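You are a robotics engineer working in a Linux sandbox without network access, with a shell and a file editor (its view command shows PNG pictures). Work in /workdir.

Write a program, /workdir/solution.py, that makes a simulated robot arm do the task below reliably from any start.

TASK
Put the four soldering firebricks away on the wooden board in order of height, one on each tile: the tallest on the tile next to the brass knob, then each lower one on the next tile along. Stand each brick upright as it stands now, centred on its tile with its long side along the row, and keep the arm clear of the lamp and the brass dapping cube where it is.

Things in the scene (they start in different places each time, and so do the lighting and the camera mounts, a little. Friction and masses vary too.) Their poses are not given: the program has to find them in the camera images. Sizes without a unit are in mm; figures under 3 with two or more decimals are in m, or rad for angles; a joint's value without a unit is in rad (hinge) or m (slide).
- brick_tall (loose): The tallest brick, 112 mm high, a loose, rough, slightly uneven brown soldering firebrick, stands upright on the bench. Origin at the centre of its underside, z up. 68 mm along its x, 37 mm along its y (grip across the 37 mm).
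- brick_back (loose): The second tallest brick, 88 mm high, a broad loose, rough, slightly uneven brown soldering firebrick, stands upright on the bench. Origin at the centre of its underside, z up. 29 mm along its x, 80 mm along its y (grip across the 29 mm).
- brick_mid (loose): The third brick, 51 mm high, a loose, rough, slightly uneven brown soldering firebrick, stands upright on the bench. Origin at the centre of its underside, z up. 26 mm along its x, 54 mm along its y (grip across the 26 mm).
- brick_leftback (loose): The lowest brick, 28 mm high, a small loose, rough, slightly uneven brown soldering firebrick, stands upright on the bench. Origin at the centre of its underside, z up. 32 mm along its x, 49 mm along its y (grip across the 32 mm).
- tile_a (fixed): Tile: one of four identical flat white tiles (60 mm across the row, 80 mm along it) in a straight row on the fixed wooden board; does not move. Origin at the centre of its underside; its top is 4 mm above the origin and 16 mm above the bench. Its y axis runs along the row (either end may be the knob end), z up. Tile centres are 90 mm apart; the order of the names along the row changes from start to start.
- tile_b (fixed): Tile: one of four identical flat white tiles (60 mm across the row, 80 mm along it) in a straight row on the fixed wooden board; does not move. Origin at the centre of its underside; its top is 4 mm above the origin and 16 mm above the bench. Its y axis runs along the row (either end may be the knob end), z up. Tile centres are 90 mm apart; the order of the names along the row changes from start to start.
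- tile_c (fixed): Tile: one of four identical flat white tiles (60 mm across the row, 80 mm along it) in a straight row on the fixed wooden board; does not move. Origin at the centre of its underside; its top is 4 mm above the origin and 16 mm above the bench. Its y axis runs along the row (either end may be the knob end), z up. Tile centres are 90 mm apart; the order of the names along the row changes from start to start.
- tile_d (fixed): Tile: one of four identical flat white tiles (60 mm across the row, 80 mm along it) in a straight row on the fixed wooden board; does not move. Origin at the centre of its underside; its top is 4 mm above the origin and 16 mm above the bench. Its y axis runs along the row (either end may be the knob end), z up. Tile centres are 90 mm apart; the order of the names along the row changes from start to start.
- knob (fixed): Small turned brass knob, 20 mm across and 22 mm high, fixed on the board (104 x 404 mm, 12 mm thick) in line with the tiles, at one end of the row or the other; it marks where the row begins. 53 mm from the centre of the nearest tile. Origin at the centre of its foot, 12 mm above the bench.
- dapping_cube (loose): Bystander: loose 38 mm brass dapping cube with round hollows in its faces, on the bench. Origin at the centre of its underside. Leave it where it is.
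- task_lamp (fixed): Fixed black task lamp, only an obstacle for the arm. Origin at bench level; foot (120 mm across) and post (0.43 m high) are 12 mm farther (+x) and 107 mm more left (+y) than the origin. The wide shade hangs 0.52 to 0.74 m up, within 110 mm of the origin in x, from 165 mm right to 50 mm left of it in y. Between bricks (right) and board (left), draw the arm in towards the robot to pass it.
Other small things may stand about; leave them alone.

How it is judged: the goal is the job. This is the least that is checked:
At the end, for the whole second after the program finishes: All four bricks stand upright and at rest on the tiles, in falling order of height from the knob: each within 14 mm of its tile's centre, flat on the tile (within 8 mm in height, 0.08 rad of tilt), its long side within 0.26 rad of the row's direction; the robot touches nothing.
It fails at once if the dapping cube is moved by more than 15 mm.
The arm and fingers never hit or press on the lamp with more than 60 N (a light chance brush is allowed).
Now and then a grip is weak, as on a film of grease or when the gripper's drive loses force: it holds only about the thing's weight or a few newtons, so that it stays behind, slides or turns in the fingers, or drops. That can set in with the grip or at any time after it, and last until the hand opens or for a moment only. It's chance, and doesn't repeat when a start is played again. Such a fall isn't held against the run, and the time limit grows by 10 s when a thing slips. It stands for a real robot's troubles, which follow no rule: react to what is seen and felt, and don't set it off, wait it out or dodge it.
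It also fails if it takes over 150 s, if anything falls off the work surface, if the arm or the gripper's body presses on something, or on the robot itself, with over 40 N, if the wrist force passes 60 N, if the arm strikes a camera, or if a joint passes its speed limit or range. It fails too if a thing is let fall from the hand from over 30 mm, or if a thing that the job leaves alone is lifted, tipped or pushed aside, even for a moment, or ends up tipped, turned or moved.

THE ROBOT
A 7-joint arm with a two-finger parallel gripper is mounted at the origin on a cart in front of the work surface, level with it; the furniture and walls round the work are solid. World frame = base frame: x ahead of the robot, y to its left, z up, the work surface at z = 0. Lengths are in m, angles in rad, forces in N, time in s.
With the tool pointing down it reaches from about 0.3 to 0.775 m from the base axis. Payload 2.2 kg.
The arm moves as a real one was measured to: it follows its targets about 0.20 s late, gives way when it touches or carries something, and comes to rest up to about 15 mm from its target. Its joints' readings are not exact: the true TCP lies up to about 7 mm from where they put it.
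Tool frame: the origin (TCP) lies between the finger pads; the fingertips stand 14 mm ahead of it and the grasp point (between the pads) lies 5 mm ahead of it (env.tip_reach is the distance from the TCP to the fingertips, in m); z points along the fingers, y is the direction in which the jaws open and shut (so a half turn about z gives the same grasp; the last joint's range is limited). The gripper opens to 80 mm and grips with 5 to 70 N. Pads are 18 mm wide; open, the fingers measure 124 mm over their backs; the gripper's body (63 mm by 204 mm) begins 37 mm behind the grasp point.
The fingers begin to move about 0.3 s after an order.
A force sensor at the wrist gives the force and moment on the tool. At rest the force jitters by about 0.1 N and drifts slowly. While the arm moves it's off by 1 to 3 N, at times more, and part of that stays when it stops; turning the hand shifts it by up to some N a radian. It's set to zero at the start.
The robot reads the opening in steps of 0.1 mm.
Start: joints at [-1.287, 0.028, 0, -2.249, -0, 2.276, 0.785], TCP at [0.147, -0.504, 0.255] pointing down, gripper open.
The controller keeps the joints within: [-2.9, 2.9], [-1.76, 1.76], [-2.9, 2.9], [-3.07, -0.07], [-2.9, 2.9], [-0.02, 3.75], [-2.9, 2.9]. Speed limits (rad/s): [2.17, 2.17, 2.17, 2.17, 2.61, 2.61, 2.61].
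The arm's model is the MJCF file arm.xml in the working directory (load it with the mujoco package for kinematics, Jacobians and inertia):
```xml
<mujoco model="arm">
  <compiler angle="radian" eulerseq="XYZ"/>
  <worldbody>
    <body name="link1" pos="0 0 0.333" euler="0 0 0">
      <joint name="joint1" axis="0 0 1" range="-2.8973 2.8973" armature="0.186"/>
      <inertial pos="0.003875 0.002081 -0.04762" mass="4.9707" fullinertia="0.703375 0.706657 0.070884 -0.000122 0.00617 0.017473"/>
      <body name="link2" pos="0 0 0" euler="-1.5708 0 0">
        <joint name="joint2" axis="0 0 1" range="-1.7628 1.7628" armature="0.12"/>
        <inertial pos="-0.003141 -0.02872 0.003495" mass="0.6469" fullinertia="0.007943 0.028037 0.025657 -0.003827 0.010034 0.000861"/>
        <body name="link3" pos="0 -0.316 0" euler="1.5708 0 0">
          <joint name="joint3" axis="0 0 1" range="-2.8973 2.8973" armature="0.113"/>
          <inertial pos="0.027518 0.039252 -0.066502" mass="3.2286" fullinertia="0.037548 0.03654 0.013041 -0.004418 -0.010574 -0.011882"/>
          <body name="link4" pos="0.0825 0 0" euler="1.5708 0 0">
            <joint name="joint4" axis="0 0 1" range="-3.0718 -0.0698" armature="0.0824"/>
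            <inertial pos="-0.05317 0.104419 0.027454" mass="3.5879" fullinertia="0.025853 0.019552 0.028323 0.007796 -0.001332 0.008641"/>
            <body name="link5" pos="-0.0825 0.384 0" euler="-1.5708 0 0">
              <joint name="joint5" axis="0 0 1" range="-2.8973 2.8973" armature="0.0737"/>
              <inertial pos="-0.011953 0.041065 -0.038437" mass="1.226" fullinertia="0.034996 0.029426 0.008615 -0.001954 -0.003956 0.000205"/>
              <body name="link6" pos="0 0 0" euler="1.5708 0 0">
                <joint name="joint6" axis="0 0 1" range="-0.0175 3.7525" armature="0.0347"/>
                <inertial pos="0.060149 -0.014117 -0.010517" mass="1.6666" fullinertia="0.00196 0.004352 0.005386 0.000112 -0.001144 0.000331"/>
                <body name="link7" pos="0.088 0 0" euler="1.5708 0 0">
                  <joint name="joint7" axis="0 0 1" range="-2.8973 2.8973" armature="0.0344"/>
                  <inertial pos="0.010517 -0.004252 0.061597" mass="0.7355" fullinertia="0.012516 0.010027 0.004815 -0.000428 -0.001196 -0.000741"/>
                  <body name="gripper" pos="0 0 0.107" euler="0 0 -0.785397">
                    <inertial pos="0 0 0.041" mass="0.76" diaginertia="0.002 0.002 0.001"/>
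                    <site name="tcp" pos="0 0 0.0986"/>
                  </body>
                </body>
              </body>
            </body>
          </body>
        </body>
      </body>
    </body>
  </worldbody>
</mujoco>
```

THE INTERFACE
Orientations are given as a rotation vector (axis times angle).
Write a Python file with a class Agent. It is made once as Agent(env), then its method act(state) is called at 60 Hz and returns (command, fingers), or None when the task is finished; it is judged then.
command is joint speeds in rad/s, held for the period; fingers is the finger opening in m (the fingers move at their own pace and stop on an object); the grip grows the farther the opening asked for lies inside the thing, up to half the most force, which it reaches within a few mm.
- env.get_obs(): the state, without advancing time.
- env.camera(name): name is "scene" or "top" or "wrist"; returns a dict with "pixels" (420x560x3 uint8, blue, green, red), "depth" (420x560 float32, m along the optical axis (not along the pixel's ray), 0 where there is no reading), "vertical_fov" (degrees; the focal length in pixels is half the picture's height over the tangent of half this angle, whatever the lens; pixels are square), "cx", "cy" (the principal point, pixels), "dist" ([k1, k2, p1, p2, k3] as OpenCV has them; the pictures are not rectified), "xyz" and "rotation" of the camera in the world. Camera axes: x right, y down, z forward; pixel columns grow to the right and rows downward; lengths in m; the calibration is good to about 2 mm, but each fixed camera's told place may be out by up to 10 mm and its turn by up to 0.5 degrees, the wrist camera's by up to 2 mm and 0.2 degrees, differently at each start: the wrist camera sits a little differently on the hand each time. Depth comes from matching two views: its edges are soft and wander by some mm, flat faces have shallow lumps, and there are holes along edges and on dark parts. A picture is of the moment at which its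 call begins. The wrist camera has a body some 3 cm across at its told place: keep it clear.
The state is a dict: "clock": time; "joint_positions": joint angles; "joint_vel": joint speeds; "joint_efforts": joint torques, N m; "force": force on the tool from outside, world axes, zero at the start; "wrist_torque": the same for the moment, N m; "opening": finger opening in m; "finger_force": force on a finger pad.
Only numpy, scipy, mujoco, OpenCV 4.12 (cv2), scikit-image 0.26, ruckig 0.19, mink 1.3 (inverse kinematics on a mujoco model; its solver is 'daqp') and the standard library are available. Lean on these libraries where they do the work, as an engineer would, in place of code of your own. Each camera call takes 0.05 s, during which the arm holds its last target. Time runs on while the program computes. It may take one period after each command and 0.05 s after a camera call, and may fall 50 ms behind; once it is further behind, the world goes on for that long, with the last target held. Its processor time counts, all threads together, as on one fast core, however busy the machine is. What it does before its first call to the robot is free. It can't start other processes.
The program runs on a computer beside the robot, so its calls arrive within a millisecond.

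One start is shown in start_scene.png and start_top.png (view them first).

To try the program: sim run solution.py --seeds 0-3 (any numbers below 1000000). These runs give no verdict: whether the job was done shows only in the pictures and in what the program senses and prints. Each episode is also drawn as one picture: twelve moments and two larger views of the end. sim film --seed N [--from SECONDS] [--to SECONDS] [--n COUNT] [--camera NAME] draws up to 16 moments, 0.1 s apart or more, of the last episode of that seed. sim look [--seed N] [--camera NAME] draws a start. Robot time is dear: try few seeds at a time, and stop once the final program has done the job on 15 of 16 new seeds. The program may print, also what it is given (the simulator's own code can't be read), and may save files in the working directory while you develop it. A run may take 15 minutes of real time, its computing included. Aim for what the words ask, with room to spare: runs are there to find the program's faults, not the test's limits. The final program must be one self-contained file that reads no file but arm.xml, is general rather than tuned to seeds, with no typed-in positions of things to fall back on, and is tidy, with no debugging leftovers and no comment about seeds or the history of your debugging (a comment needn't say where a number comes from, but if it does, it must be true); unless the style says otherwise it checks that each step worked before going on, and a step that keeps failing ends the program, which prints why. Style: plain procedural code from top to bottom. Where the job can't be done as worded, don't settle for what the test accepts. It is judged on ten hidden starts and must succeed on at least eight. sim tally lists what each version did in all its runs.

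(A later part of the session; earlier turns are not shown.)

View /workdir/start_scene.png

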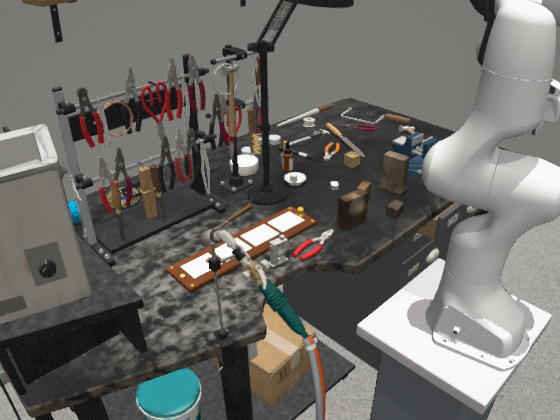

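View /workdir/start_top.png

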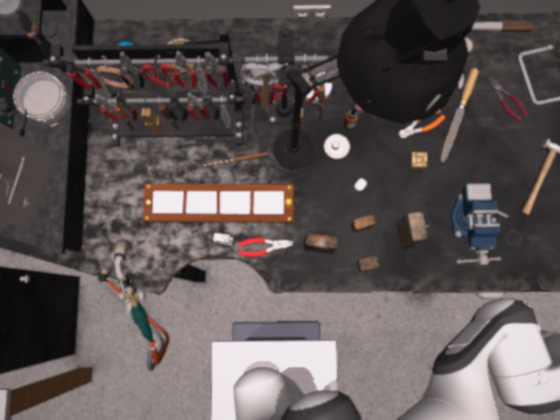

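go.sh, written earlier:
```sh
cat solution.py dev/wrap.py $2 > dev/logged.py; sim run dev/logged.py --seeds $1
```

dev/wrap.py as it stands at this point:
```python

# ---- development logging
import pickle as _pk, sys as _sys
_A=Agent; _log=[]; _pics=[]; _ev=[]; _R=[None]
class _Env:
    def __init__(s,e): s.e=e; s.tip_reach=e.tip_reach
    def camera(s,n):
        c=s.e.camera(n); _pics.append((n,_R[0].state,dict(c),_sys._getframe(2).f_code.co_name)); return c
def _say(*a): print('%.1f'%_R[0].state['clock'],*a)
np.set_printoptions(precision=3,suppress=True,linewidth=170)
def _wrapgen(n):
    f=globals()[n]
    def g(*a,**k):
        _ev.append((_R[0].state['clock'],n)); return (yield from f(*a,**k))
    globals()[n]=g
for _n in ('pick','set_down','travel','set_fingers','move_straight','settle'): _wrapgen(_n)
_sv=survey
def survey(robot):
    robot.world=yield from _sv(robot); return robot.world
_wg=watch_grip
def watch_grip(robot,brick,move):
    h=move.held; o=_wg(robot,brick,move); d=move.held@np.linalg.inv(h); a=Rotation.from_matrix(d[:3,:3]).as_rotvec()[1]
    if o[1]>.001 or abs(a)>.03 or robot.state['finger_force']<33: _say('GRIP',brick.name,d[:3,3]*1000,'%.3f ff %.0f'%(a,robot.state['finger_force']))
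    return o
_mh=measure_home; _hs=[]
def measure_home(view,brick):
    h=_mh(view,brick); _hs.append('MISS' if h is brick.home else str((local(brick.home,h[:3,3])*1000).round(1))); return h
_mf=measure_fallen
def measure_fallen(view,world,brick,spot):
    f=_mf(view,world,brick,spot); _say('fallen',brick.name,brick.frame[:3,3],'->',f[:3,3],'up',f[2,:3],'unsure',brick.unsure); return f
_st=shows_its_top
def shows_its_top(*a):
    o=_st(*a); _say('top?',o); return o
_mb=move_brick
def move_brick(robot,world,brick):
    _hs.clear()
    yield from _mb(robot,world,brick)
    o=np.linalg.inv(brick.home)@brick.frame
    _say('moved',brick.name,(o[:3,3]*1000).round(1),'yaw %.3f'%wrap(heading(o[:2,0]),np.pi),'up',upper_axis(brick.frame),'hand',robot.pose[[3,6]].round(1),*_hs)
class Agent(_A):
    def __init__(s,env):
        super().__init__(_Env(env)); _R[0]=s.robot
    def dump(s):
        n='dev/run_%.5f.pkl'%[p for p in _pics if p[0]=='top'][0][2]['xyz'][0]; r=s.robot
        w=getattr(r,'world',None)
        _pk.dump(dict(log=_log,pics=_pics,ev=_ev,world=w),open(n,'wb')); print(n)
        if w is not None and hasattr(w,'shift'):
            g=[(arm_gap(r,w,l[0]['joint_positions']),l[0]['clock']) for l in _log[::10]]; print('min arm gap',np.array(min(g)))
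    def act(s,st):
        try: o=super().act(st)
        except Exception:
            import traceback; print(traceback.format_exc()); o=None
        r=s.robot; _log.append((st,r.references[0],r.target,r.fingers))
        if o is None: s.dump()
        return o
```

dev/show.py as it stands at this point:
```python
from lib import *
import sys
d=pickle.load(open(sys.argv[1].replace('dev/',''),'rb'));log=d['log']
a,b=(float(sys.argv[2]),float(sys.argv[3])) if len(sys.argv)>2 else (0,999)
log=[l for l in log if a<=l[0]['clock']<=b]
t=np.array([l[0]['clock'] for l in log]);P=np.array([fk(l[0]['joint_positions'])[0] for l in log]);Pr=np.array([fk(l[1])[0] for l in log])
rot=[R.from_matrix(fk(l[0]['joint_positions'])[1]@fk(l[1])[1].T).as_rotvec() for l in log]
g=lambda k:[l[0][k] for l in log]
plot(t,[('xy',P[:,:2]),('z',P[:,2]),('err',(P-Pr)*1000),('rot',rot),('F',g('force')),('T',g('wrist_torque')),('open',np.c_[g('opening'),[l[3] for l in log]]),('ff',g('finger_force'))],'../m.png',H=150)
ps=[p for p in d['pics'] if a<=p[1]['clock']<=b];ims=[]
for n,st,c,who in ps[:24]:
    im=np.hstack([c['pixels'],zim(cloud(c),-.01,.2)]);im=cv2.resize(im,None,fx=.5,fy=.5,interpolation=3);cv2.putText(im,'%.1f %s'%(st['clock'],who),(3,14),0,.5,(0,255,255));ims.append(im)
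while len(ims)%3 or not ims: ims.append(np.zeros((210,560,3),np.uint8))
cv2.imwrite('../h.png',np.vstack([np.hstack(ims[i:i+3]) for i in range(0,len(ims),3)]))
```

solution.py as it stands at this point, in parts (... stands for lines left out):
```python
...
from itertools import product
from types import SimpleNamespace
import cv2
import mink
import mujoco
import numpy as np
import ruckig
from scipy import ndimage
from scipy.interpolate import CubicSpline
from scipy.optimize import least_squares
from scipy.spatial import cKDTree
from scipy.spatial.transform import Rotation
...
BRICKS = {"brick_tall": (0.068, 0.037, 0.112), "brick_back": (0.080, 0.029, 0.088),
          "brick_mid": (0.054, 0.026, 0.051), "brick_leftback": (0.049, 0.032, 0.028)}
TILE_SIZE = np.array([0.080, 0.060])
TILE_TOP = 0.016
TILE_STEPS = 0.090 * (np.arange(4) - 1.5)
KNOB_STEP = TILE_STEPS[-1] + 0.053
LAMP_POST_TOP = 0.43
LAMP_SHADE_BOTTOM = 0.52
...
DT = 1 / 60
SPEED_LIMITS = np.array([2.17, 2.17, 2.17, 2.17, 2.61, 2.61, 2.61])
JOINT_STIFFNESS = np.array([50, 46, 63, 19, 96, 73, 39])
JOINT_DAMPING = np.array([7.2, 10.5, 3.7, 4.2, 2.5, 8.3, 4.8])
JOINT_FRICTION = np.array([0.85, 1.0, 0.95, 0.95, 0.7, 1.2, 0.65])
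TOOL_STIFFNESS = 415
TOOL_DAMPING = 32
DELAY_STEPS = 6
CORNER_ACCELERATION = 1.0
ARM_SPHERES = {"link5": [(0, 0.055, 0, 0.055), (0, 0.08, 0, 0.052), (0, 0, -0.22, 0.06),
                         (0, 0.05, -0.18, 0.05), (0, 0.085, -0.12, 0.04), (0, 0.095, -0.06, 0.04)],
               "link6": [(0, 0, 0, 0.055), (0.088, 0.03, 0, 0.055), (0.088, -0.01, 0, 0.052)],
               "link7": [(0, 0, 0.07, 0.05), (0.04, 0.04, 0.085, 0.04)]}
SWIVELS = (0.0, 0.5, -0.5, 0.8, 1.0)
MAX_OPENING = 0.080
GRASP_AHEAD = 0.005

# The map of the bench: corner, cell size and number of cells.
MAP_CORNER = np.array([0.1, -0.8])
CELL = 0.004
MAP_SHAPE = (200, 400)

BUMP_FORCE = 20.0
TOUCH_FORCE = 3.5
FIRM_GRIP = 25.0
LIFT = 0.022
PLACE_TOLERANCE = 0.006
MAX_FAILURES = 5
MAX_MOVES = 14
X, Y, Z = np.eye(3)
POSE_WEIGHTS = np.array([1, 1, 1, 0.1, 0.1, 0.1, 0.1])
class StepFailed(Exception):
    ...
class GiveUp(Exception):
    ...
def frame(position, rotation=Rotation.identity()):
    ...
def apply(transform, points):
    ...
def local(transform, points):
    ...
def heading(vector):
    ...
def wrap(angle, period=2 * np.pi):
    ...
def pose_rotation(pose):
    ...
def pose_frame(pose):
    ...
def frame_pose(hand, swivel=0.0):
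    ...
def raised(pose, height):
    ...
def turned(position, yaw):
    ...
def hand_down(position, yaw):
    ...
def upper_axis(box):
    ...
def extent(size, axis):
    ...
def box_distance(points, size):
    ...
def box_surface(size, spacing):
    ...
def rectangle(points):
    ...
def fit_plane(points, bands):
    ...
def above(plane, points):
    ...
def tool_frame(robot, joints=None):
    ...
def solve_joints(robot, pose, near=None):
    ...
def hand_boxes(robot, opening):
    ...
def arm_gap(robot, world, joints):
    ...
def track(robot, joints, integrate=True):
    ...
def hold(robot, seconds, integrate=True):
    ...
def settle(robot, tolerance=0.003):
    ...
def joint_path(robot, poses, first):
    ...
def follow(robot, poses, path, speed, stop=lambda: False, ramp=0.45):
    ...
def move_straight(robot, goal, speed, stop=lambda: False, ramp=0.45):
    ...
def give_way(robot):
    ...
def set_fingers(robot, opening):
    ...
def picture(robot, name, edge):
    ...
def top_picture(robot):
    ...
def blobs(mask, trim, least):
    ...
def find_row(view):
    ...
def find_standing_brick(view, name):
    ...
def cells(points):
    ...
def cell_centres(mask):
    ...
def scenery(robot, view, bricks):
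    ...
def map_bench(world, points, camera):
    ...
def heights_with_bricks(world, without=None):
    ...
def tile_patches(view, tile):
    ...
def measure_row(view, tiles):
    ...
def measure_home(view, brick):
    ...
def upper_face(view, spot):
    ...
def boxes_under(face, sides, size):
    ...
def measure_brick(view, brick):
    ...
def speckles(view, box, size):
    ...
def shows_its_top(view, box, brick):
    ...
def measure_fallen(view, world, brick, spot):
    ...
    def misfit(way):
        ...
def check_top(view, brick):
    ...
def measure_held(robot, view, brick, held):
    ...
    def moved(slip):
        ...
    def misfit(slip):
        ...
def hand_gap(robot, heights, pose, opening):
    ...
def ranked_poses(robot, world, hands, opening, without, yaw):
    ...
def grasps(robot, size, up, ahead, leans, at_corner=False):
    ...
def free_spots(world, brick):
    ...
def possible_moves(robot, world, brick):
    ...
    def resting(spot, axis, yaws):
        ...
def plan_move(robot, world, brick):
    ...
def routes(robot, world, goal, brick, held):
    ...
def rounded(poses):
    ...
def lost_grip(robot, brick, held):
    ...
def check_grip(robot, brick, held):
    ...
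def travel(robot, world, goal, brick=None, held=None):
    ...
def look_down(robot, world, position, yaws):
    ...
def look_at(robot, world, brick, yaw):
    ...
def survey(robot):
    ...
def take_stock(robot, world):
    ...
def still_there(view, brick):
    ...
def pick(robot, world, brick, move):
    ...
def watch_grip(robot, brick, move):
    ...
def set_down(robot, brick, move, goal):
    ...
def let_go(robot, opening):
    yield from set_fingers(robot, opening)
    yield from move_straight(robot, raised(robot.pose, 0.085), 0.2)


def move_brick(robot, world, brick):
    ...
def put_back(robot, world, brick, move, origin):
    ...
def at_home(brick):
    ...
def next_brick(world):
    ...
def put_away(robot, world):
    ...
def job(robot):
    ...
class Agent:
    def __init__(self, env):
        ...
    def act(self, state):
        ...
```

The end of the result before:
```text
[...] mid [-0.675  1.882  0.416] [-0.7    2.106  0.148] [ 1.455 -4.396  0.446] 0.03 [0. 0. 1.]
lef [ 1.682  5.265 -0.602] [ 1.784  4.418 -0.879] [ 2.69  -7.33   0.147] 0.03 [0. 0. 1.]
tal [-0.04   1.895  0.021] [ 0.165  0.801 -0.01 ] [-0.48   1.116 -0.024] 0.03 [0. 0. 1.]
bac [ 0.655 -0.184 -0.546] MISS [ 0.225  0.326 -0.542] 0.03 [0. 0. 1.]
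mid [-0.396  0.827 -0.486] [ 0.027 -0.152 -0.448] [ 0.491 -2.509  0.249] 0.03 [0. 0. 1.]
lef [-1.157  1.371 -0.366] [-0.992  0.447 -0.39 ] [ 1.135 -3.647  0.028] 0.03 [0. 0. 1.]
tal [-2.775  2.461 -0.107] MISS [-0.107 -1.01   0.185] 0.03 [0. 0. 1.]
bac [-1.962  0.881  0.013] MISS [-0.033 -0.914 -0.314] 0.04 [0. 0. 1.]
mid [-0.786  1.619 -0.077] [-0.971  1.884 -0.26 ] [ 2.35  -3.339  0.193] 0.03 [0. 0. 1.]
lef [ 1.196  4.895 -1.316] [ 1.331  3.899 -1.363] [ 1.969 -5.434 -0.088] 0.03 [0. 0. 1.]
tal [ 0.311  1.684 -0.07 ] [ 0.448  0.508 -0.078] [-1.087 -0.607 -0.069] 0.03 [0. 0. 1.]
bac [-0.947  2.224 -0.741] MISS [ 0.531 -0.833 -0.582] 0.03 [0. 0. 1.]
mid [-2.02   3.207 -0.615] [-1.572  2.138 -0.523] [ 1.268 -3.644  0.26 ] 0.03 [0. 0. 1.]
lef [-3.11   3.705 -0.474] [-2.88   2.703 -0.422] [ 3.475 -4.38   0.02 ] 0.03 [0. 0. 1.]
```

```bash
cd /workdir; python - <<'E'
s=open('solution.py').read()
s=s.replace('''    yield from move_straight(robot, raised(robot.pose, 0.085), 0.2)
''','''    yield from move_straight(robot, raised(robot.pose, np.clip(UNDER_LAMP - robot.pose[2], 0.01, 0.085)), 0.2)
''').replace("GRASP_AHEAD = 0.005\n","GRASP_AHEAD = 0.005\nUNDER_LAMP = 0.22  # up to this TCP height the wrist stays below the lamp's shade\n")
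open('solution.py','w').write(s)
E
cat > dev/inj.py <<'E'

# ---- fault injection: PLAN maps the n-th carry to (seconds into it, seconds open); negative = at the lift
_B=Agent; _carry=[0,None]; _tr=travel; _pk0=pick; _grip=[0]
def travel(robot,world,goal,brick=None,held=None):
    if brick and _grip[0] in PLAN and PLAN[_grip[0]][0]>=0:
        t,d=PLAN.pop(_grip[0]); _carry[:]=[robot.state['clock']+t,robot.state['clock']+t+d,robot.state['opening']+.003]
    return (yield from _tr(robot,world,goal,brick,held))
_ms=move_straight
def move_straight(robot,goal,speed,*a,**k):
    if speed==0.08 and _grip[0] in PLAN and PLAN[_grip[0]][0]<0:
        t,d=PLAN.pop(_grip[0]); _carry[:]=[robot.state['clock'],robot.state['clock']+d,robot.state['opening']+.0005]
    return (yield from _ms(robot,goal,speed,*a,**k))
def pick(*a):
    _grip[0]+=1; return (yield from _pk0(*a))
class Agent(_B):
    def act(s,st):
        o=super().act(st)
        if o is not None and _carry[1] and _carry[0]<=st['clock']<=_carry[1]: return o[0],_carry[2]
        return o
E
(cat dev/inj.py; echo "PLAN={1:(-1,.15),2:(1.5,.3),5:(.8,.3)}") > dev/i1.py; rm dev/run_*; sh go.sh 7 dev/i1.py;  (cat dev/inj.py; echo "PLAN={3:(1.8,.3),5:(2.2,.3)}") > dev/i1.py; sh go.sh 2 dev/i1.py
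```

```text
seed 7: stopped at 80.62 s: the program stopped with an error, or used up its computing time (80.62 s, 0.88 s of it while the program computed)
  peaks (forces smoothed over 0.04 s; joint_speed as a share of its limit): {'wrist_N': 5.78, 'joint_speed': 0.57}
  printed:
    Traceback (most recent call last):
      File "/workdir/dev/logged.py", line 1092, in act
        o=super().act(st)
      File "/workdir/dev/logged.py", line 1074, in act
        if o is None: s.dump()
                      ~~~~~~^^
      File "/workdir/dev/logged.py", line 1066, in dump
        _pk.dump(dict(log=_log,pics=_pics,ev=_ev,world=w),open(n,'wb')); print(n)
        ~~~~~~~~^^^^^^^^^^^^^^^^^^^^^^^^^^^^^^^^^^^^^^^^^^^^^^^^^^^^^^^
    OSError: [Errno 27] File too large
    9.7 GRIP brick_tall [-0.972  0.    10.809] 0.001 ff 35
    The grip on brick_tall is weak: setting it down to grip afresh.
    12.5 moved brick_tall [-597.8  138.   -16.5] yaw 1.345 up [0. 0. 1.] hand [2.9 0. ]
    Trying again: brick_tall slipped out of the fingers.
    25.3 fallen brick_tall [0.522 0.011 0.097] -> [ 0.525 -0.061  0.059] up [0. 0. 1.] unsure True
    25.3 top? True
    35.6 moved brick_tall [-0.4  0.8  0.5] yaw -0.006 up [0. 0. 1.] hand [-1.6 -0.5] [-0.4  0.2  0.4] [ 0.7 -0.9 -0.3]
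    48.7 moved brick_back [ 0.1 -0.6 -0.3] yaw -0.003 up [0. 0. 1.] hand [-1.6 -0. ] MISS MISS
    53.4 GRIP brick_mid [ 0.004 -0.    -0.155] -0.001 ff 29
    55.5 GRIP brick_mid [14.63   0.    20.971] -0.012 ff 33
    59.4 moved brick_mid [ 1.3 -0.8  0.2] yaw -0.105 up [0. 0. 1.] hand [-1.6  0. ] MISS [-0.6  1.3 -0.2]
    67.6 moved brick_mid [ 0.6 -1.4  0.3] yaw -0.008 up [0. 0. 1.] hand [-1.6 -0. ] [-0.6  1.2 -0.1] [ 0.3 -0.9  0. ]
    74.5 GRIP brick_leftback [0.042 0.    3.712] 0.012 ff 35
    78.2 moved brick_leftback [ 0.6 -1.2  0. ] yaw -0.006 up [0. 0. 1.] hand [-1.6  0. ] [-2.3  3.1 -0.2] [ 0.3 -0.9  0.1]
    All four bricks stand on their tiles.
seed 7 drawn, picture: /workdir/pics/film_21_7.png
1 run
seed 2: ran (47.3 s, 3.37 s of it while the program computed)
  peaks (forces smoothed over 0.04 s; joint_speed as a share of its limit): {'wrist_N': 4.51, 'joint_speed': 0.5}
  printed:
    14.4 moved brick_tall [-1.1  0.8  0.5] yaw -0.001 up [0. 0. 1.] hand [1.5 0. ] [-2.7  2.5  0.4] [ 0.  -1.  -0.1]
    26.4 moved brick_back [ 0.4 -0.9  0. ] yaw -0.003 up [0. 0. 1.] hand [1.5 0. ] [-1.7  0.8  0.4] MISS
    Trying again: brick_mid slipped out of the fingers.
    40.8 fallen brick_mid [0.464 0.122 0.132] -> [0.433 0.067 0.021] up [0.025 0.964 0.264] unsure True
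    Trying again: there is no room to take hold of brick_mid.
    Trying again: there is no room to take hold of brick_mid.
    Trying again: there is no room to take hold of brick_mid.
    Stopped: steps keep failing; this time there is no room to take hold of brick_mid.
    dev/run_0.23419.pkl
    min arm gap [ 0.072 27.108]
seed 2 drawn, picture: /workdir/pics/film_22_2.png
1 run
```

```bash
cd /workdir/dev; python show.py run_0.23419.pkl 30 48; wc -l ../solution.py; ls -la *.pkl | tail -16 | head -3
```

View /workdir/h.png

View /workdir/pics/film_21_7.png

```text
1020 ../solution.py
-rw-r--r-- 1 agent agent  4940925 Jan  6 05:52 d0.pkl
-rw-r--r-- 1 agent agent 20391152 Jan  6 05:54 e1.pkl
-rw-r--r-- 1 agent agent 41088642 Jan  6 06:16 run_0.23419.pkl
```

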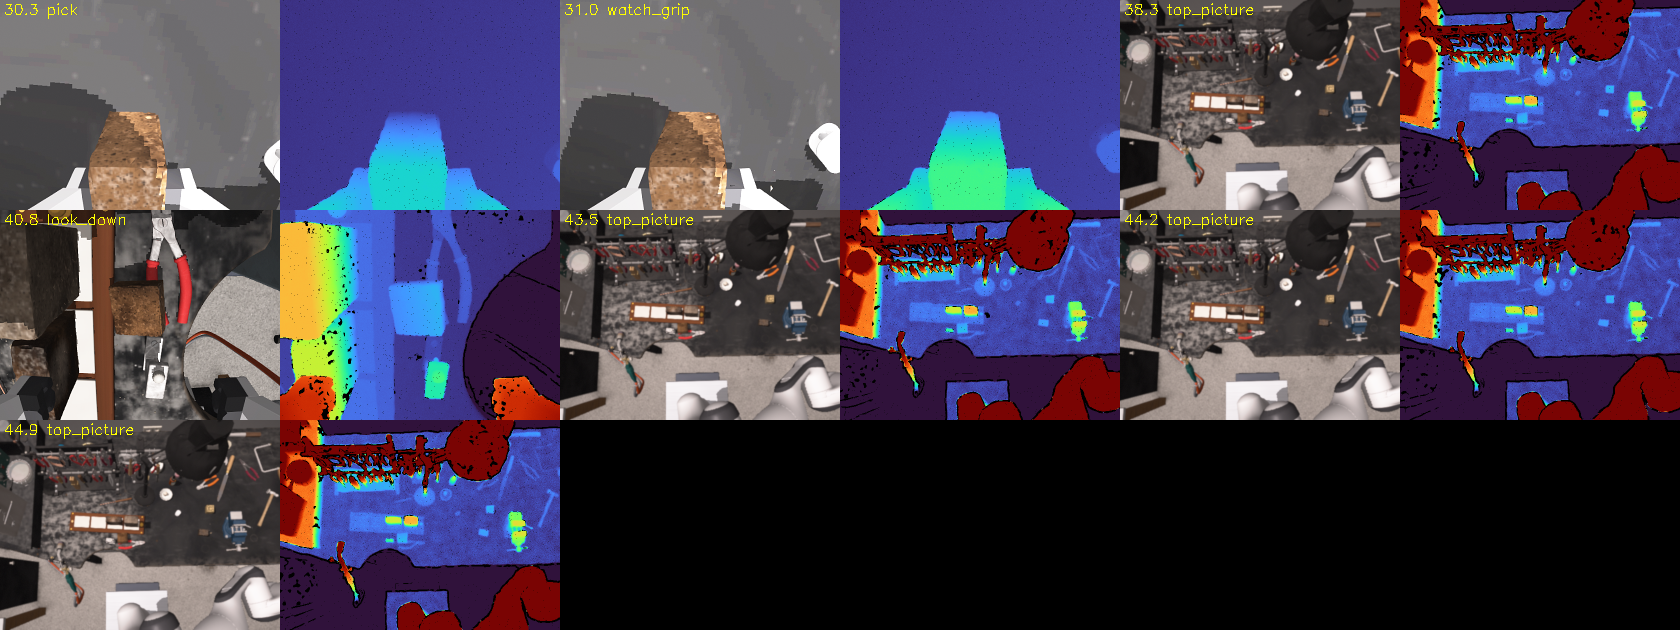

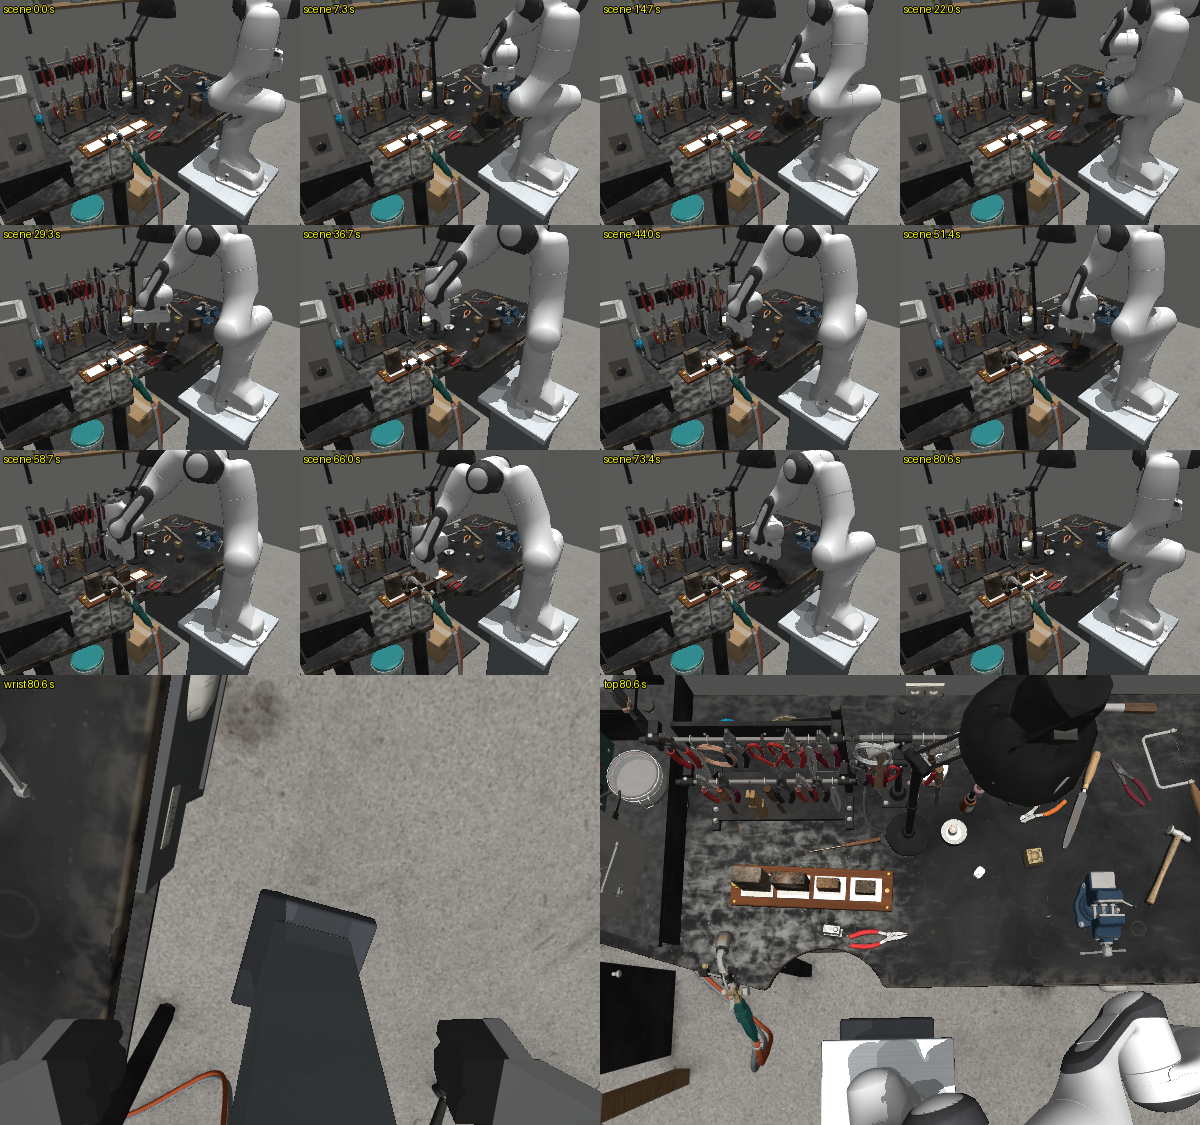

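```bash
cd /workdir; grep -c . solution.py; grep -o '^def [a-z_]*' solution.py | sort | uniq -d; python - <<'E'
w=open('dev/wrap.py').read()
w=w.replace("_pics.append((n,_R[0].state,dict(c),","_pics.append((n,_R[0].state,dict(c,depth=np.uint16(np.minimum(c['depth'],3.2)*20000)),")
w=w.replace("_pk.dump(dict(log=_log,pics=_pics,ev=_ev,world=w),open(n,'wb')); print(n)","_pk.dump(dict(log=_log,pics=_pics[:2]+_pics[2:][-34:],ev=_ev,world=w),open(n,'wb')); print(n)")
open('dev/wrap.py','w').write(w)
s=open('dev/show.py').read()
s=s.replace("for n,st,c,who in ps[:24]:\n","for n,st,c,who in ps[:24]:\n    c['depth']=np.float32(c['depth']/20000)\n");open('dev/show.py','w').write(s)
E
cat > dev/lay.py <<'E'

# ---- lay a brick down, then forget how it lies. LAY: name -> (axis that ends up, guess sign)
_pm=possible_moves; _mb2=move_brick
def possible_moves(robot,world,brick):
    if brick.name not in LAY: yield from _pm(robot,world,brick); return
    ax=LAY[brick.name][0]
    for spot in free_spots(world,brick):
      for ahead in (ax,-ax):
        st=frame(Z*extent(brick.size,ahead)/2,Rotation.align_vectors(Z,ahead)[0])
        yield extent(brick.size,np.cross(Z,ahead)),grasps(robot,brick.size,Z,ahead,np.radians([35,45,55]),True),[turned(np.r_[spot,world.shift[2]],y)@st for y in np.arange(8)*np.pi/4]
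def move_brick(robot,world,brick):
    yield from _mb2(robot,world,brick)
    if brick.name in LAY and upper_axis(brick.frame)[2]==0:
        sg=LAY.pop(brick.name)[1]
        brick.frame=frame(brick.frame[:3,3]-sg*.05*brick.frame[:3,2]+Z*.08)
        raise StepFailed('laid down')
E
rm dev/run_*; (cat dev/lay.py; echo "LAY={'brick_mid':(Y,1),'brick_leftback':(Y,1)}") > dev/i1.py; sh go.sh 8 dev/i1.py;  (cat dev/lay.py; echo "LAY={'brick_tall':(Y,-1)}") > dev/i1.py; sh go.sh 9 dev/i1.py
```

```text
833
seed 8: ran (147.42 s, 3.78 s of it while the program computed)
  peaks (forces smoothed over 0.04 s; joint_speed as a share of its limit): {'wrist_N': 5.01, 'joint_speed': 0.92}
  printed:
    15.8 moved brick_tall [-1.1  1.8  0.1] yaw 0.010 up [0. 0. 1.] hand [1.6 0. ] [-2.8  2.4 -0.3] [-0.2 -1.1  0.2]
    28.5 moved brick_back [ 0.9 -0.8 -0.4] yaw 0.001 up [0. 0. 1.] hand [1.6 0. ] [-1.8  0.6 -0. ] MISS
    41.9 moved brick_mid [-365.6   68.6  -29.6] yaw 1.512 up [0. 1. 0.] hand [ 1.6 -0. ]
    Trying again: laid down.
    46.4 fallen brick_mid [ 0.474 -0.085  0.095] -> [ 0.476 -0.135  0.015] up [0. 1. 0.] unsure True
    62.5 top? True
    62.5 moved brick_mid [-366.3   62.6  -16.2] yaw 0.720 up [0. 0. 1.] hand [-2.4 -0.5]
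    75.4 moved brick_mid [ 0.  -1.1  0.1] yaw -0.007 up [0. 0. 1.] hand [1.6 0. ] [ 0.3  2.6 -0.7] [-0.8 -0.6  0.5]
    93.9 moved brick_leftback [-456.    63.3  -14.7] yaw 0.740 up [0. 1. 0.] hand [-2.4 -0.5]
    Trying again: laid down.
    98.6 fallen brick_leftback [ 0.514 -0.099  0.098] -> [ 0.48  -0.134  0.018] up [0. 1. 0.] unsure True
    Trying again: there is no clear way for the arm.
    128.2 top? True
    128.2 moved brick_leftback [-454.3   68.1  -16.8] yaw 1.538 up [0. 0. 1.] hand [ 1.6 -0. ]
    142.2 moved brick_leftback [-0.3 -0.5 -0.1] yaw 0.003 up [0. 0. 1.] hand [1.6 0. ] [ 2.2  5.6 -1.7] [-1.7 -5.1  1.7]
    All four bricks stand on their tiles.
    dev/run_0.22188.pkl
    min arm gap [  0.023 139.075]
seed 8 drawn, picture: /workdir/pics/film_23_8.png
1 run
seed 9: ran (38.66 s, 2.39 s of it while the program computed)
  peaks (forces smoothed over 0.04 s; joint_speed as a share of its limit): {'wrist_N': 3.86, 'joint_speed': 0.58}
  printed:
    19.8 moved brick_tall [-154.1   30.3  -54. ] yaw -0.838 up [0. 1. 0.] hand [2.4 0. ]
    Trying again: laid down.
    25.2 fallen brick_tall [ 0.563 -0.174  0.101] -> [ 0.527 -0.141  0.021] up [0. 1. 0.] unsure True
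    33.9 moved brick_tall [-155.7   30.4  -53.8] yaw 1.252 up [0. 1. 0.] hand [-1.8  0. ]
    Trying again: there is no room to take hold of brick_tall.
    Trying again: there is no room to take hold of brick_tall.
    Trying again: there is no room to take hold of brick_tall.
    Stopped: steps keep failing; this time there is no room to take hold of brick_tall.
    dev/run_0.22323.pkl
    min arm gap [ 0.032 20.617]
seed 9 drawn, picture: /workdir/pics/film_24_9.png
1 run
```

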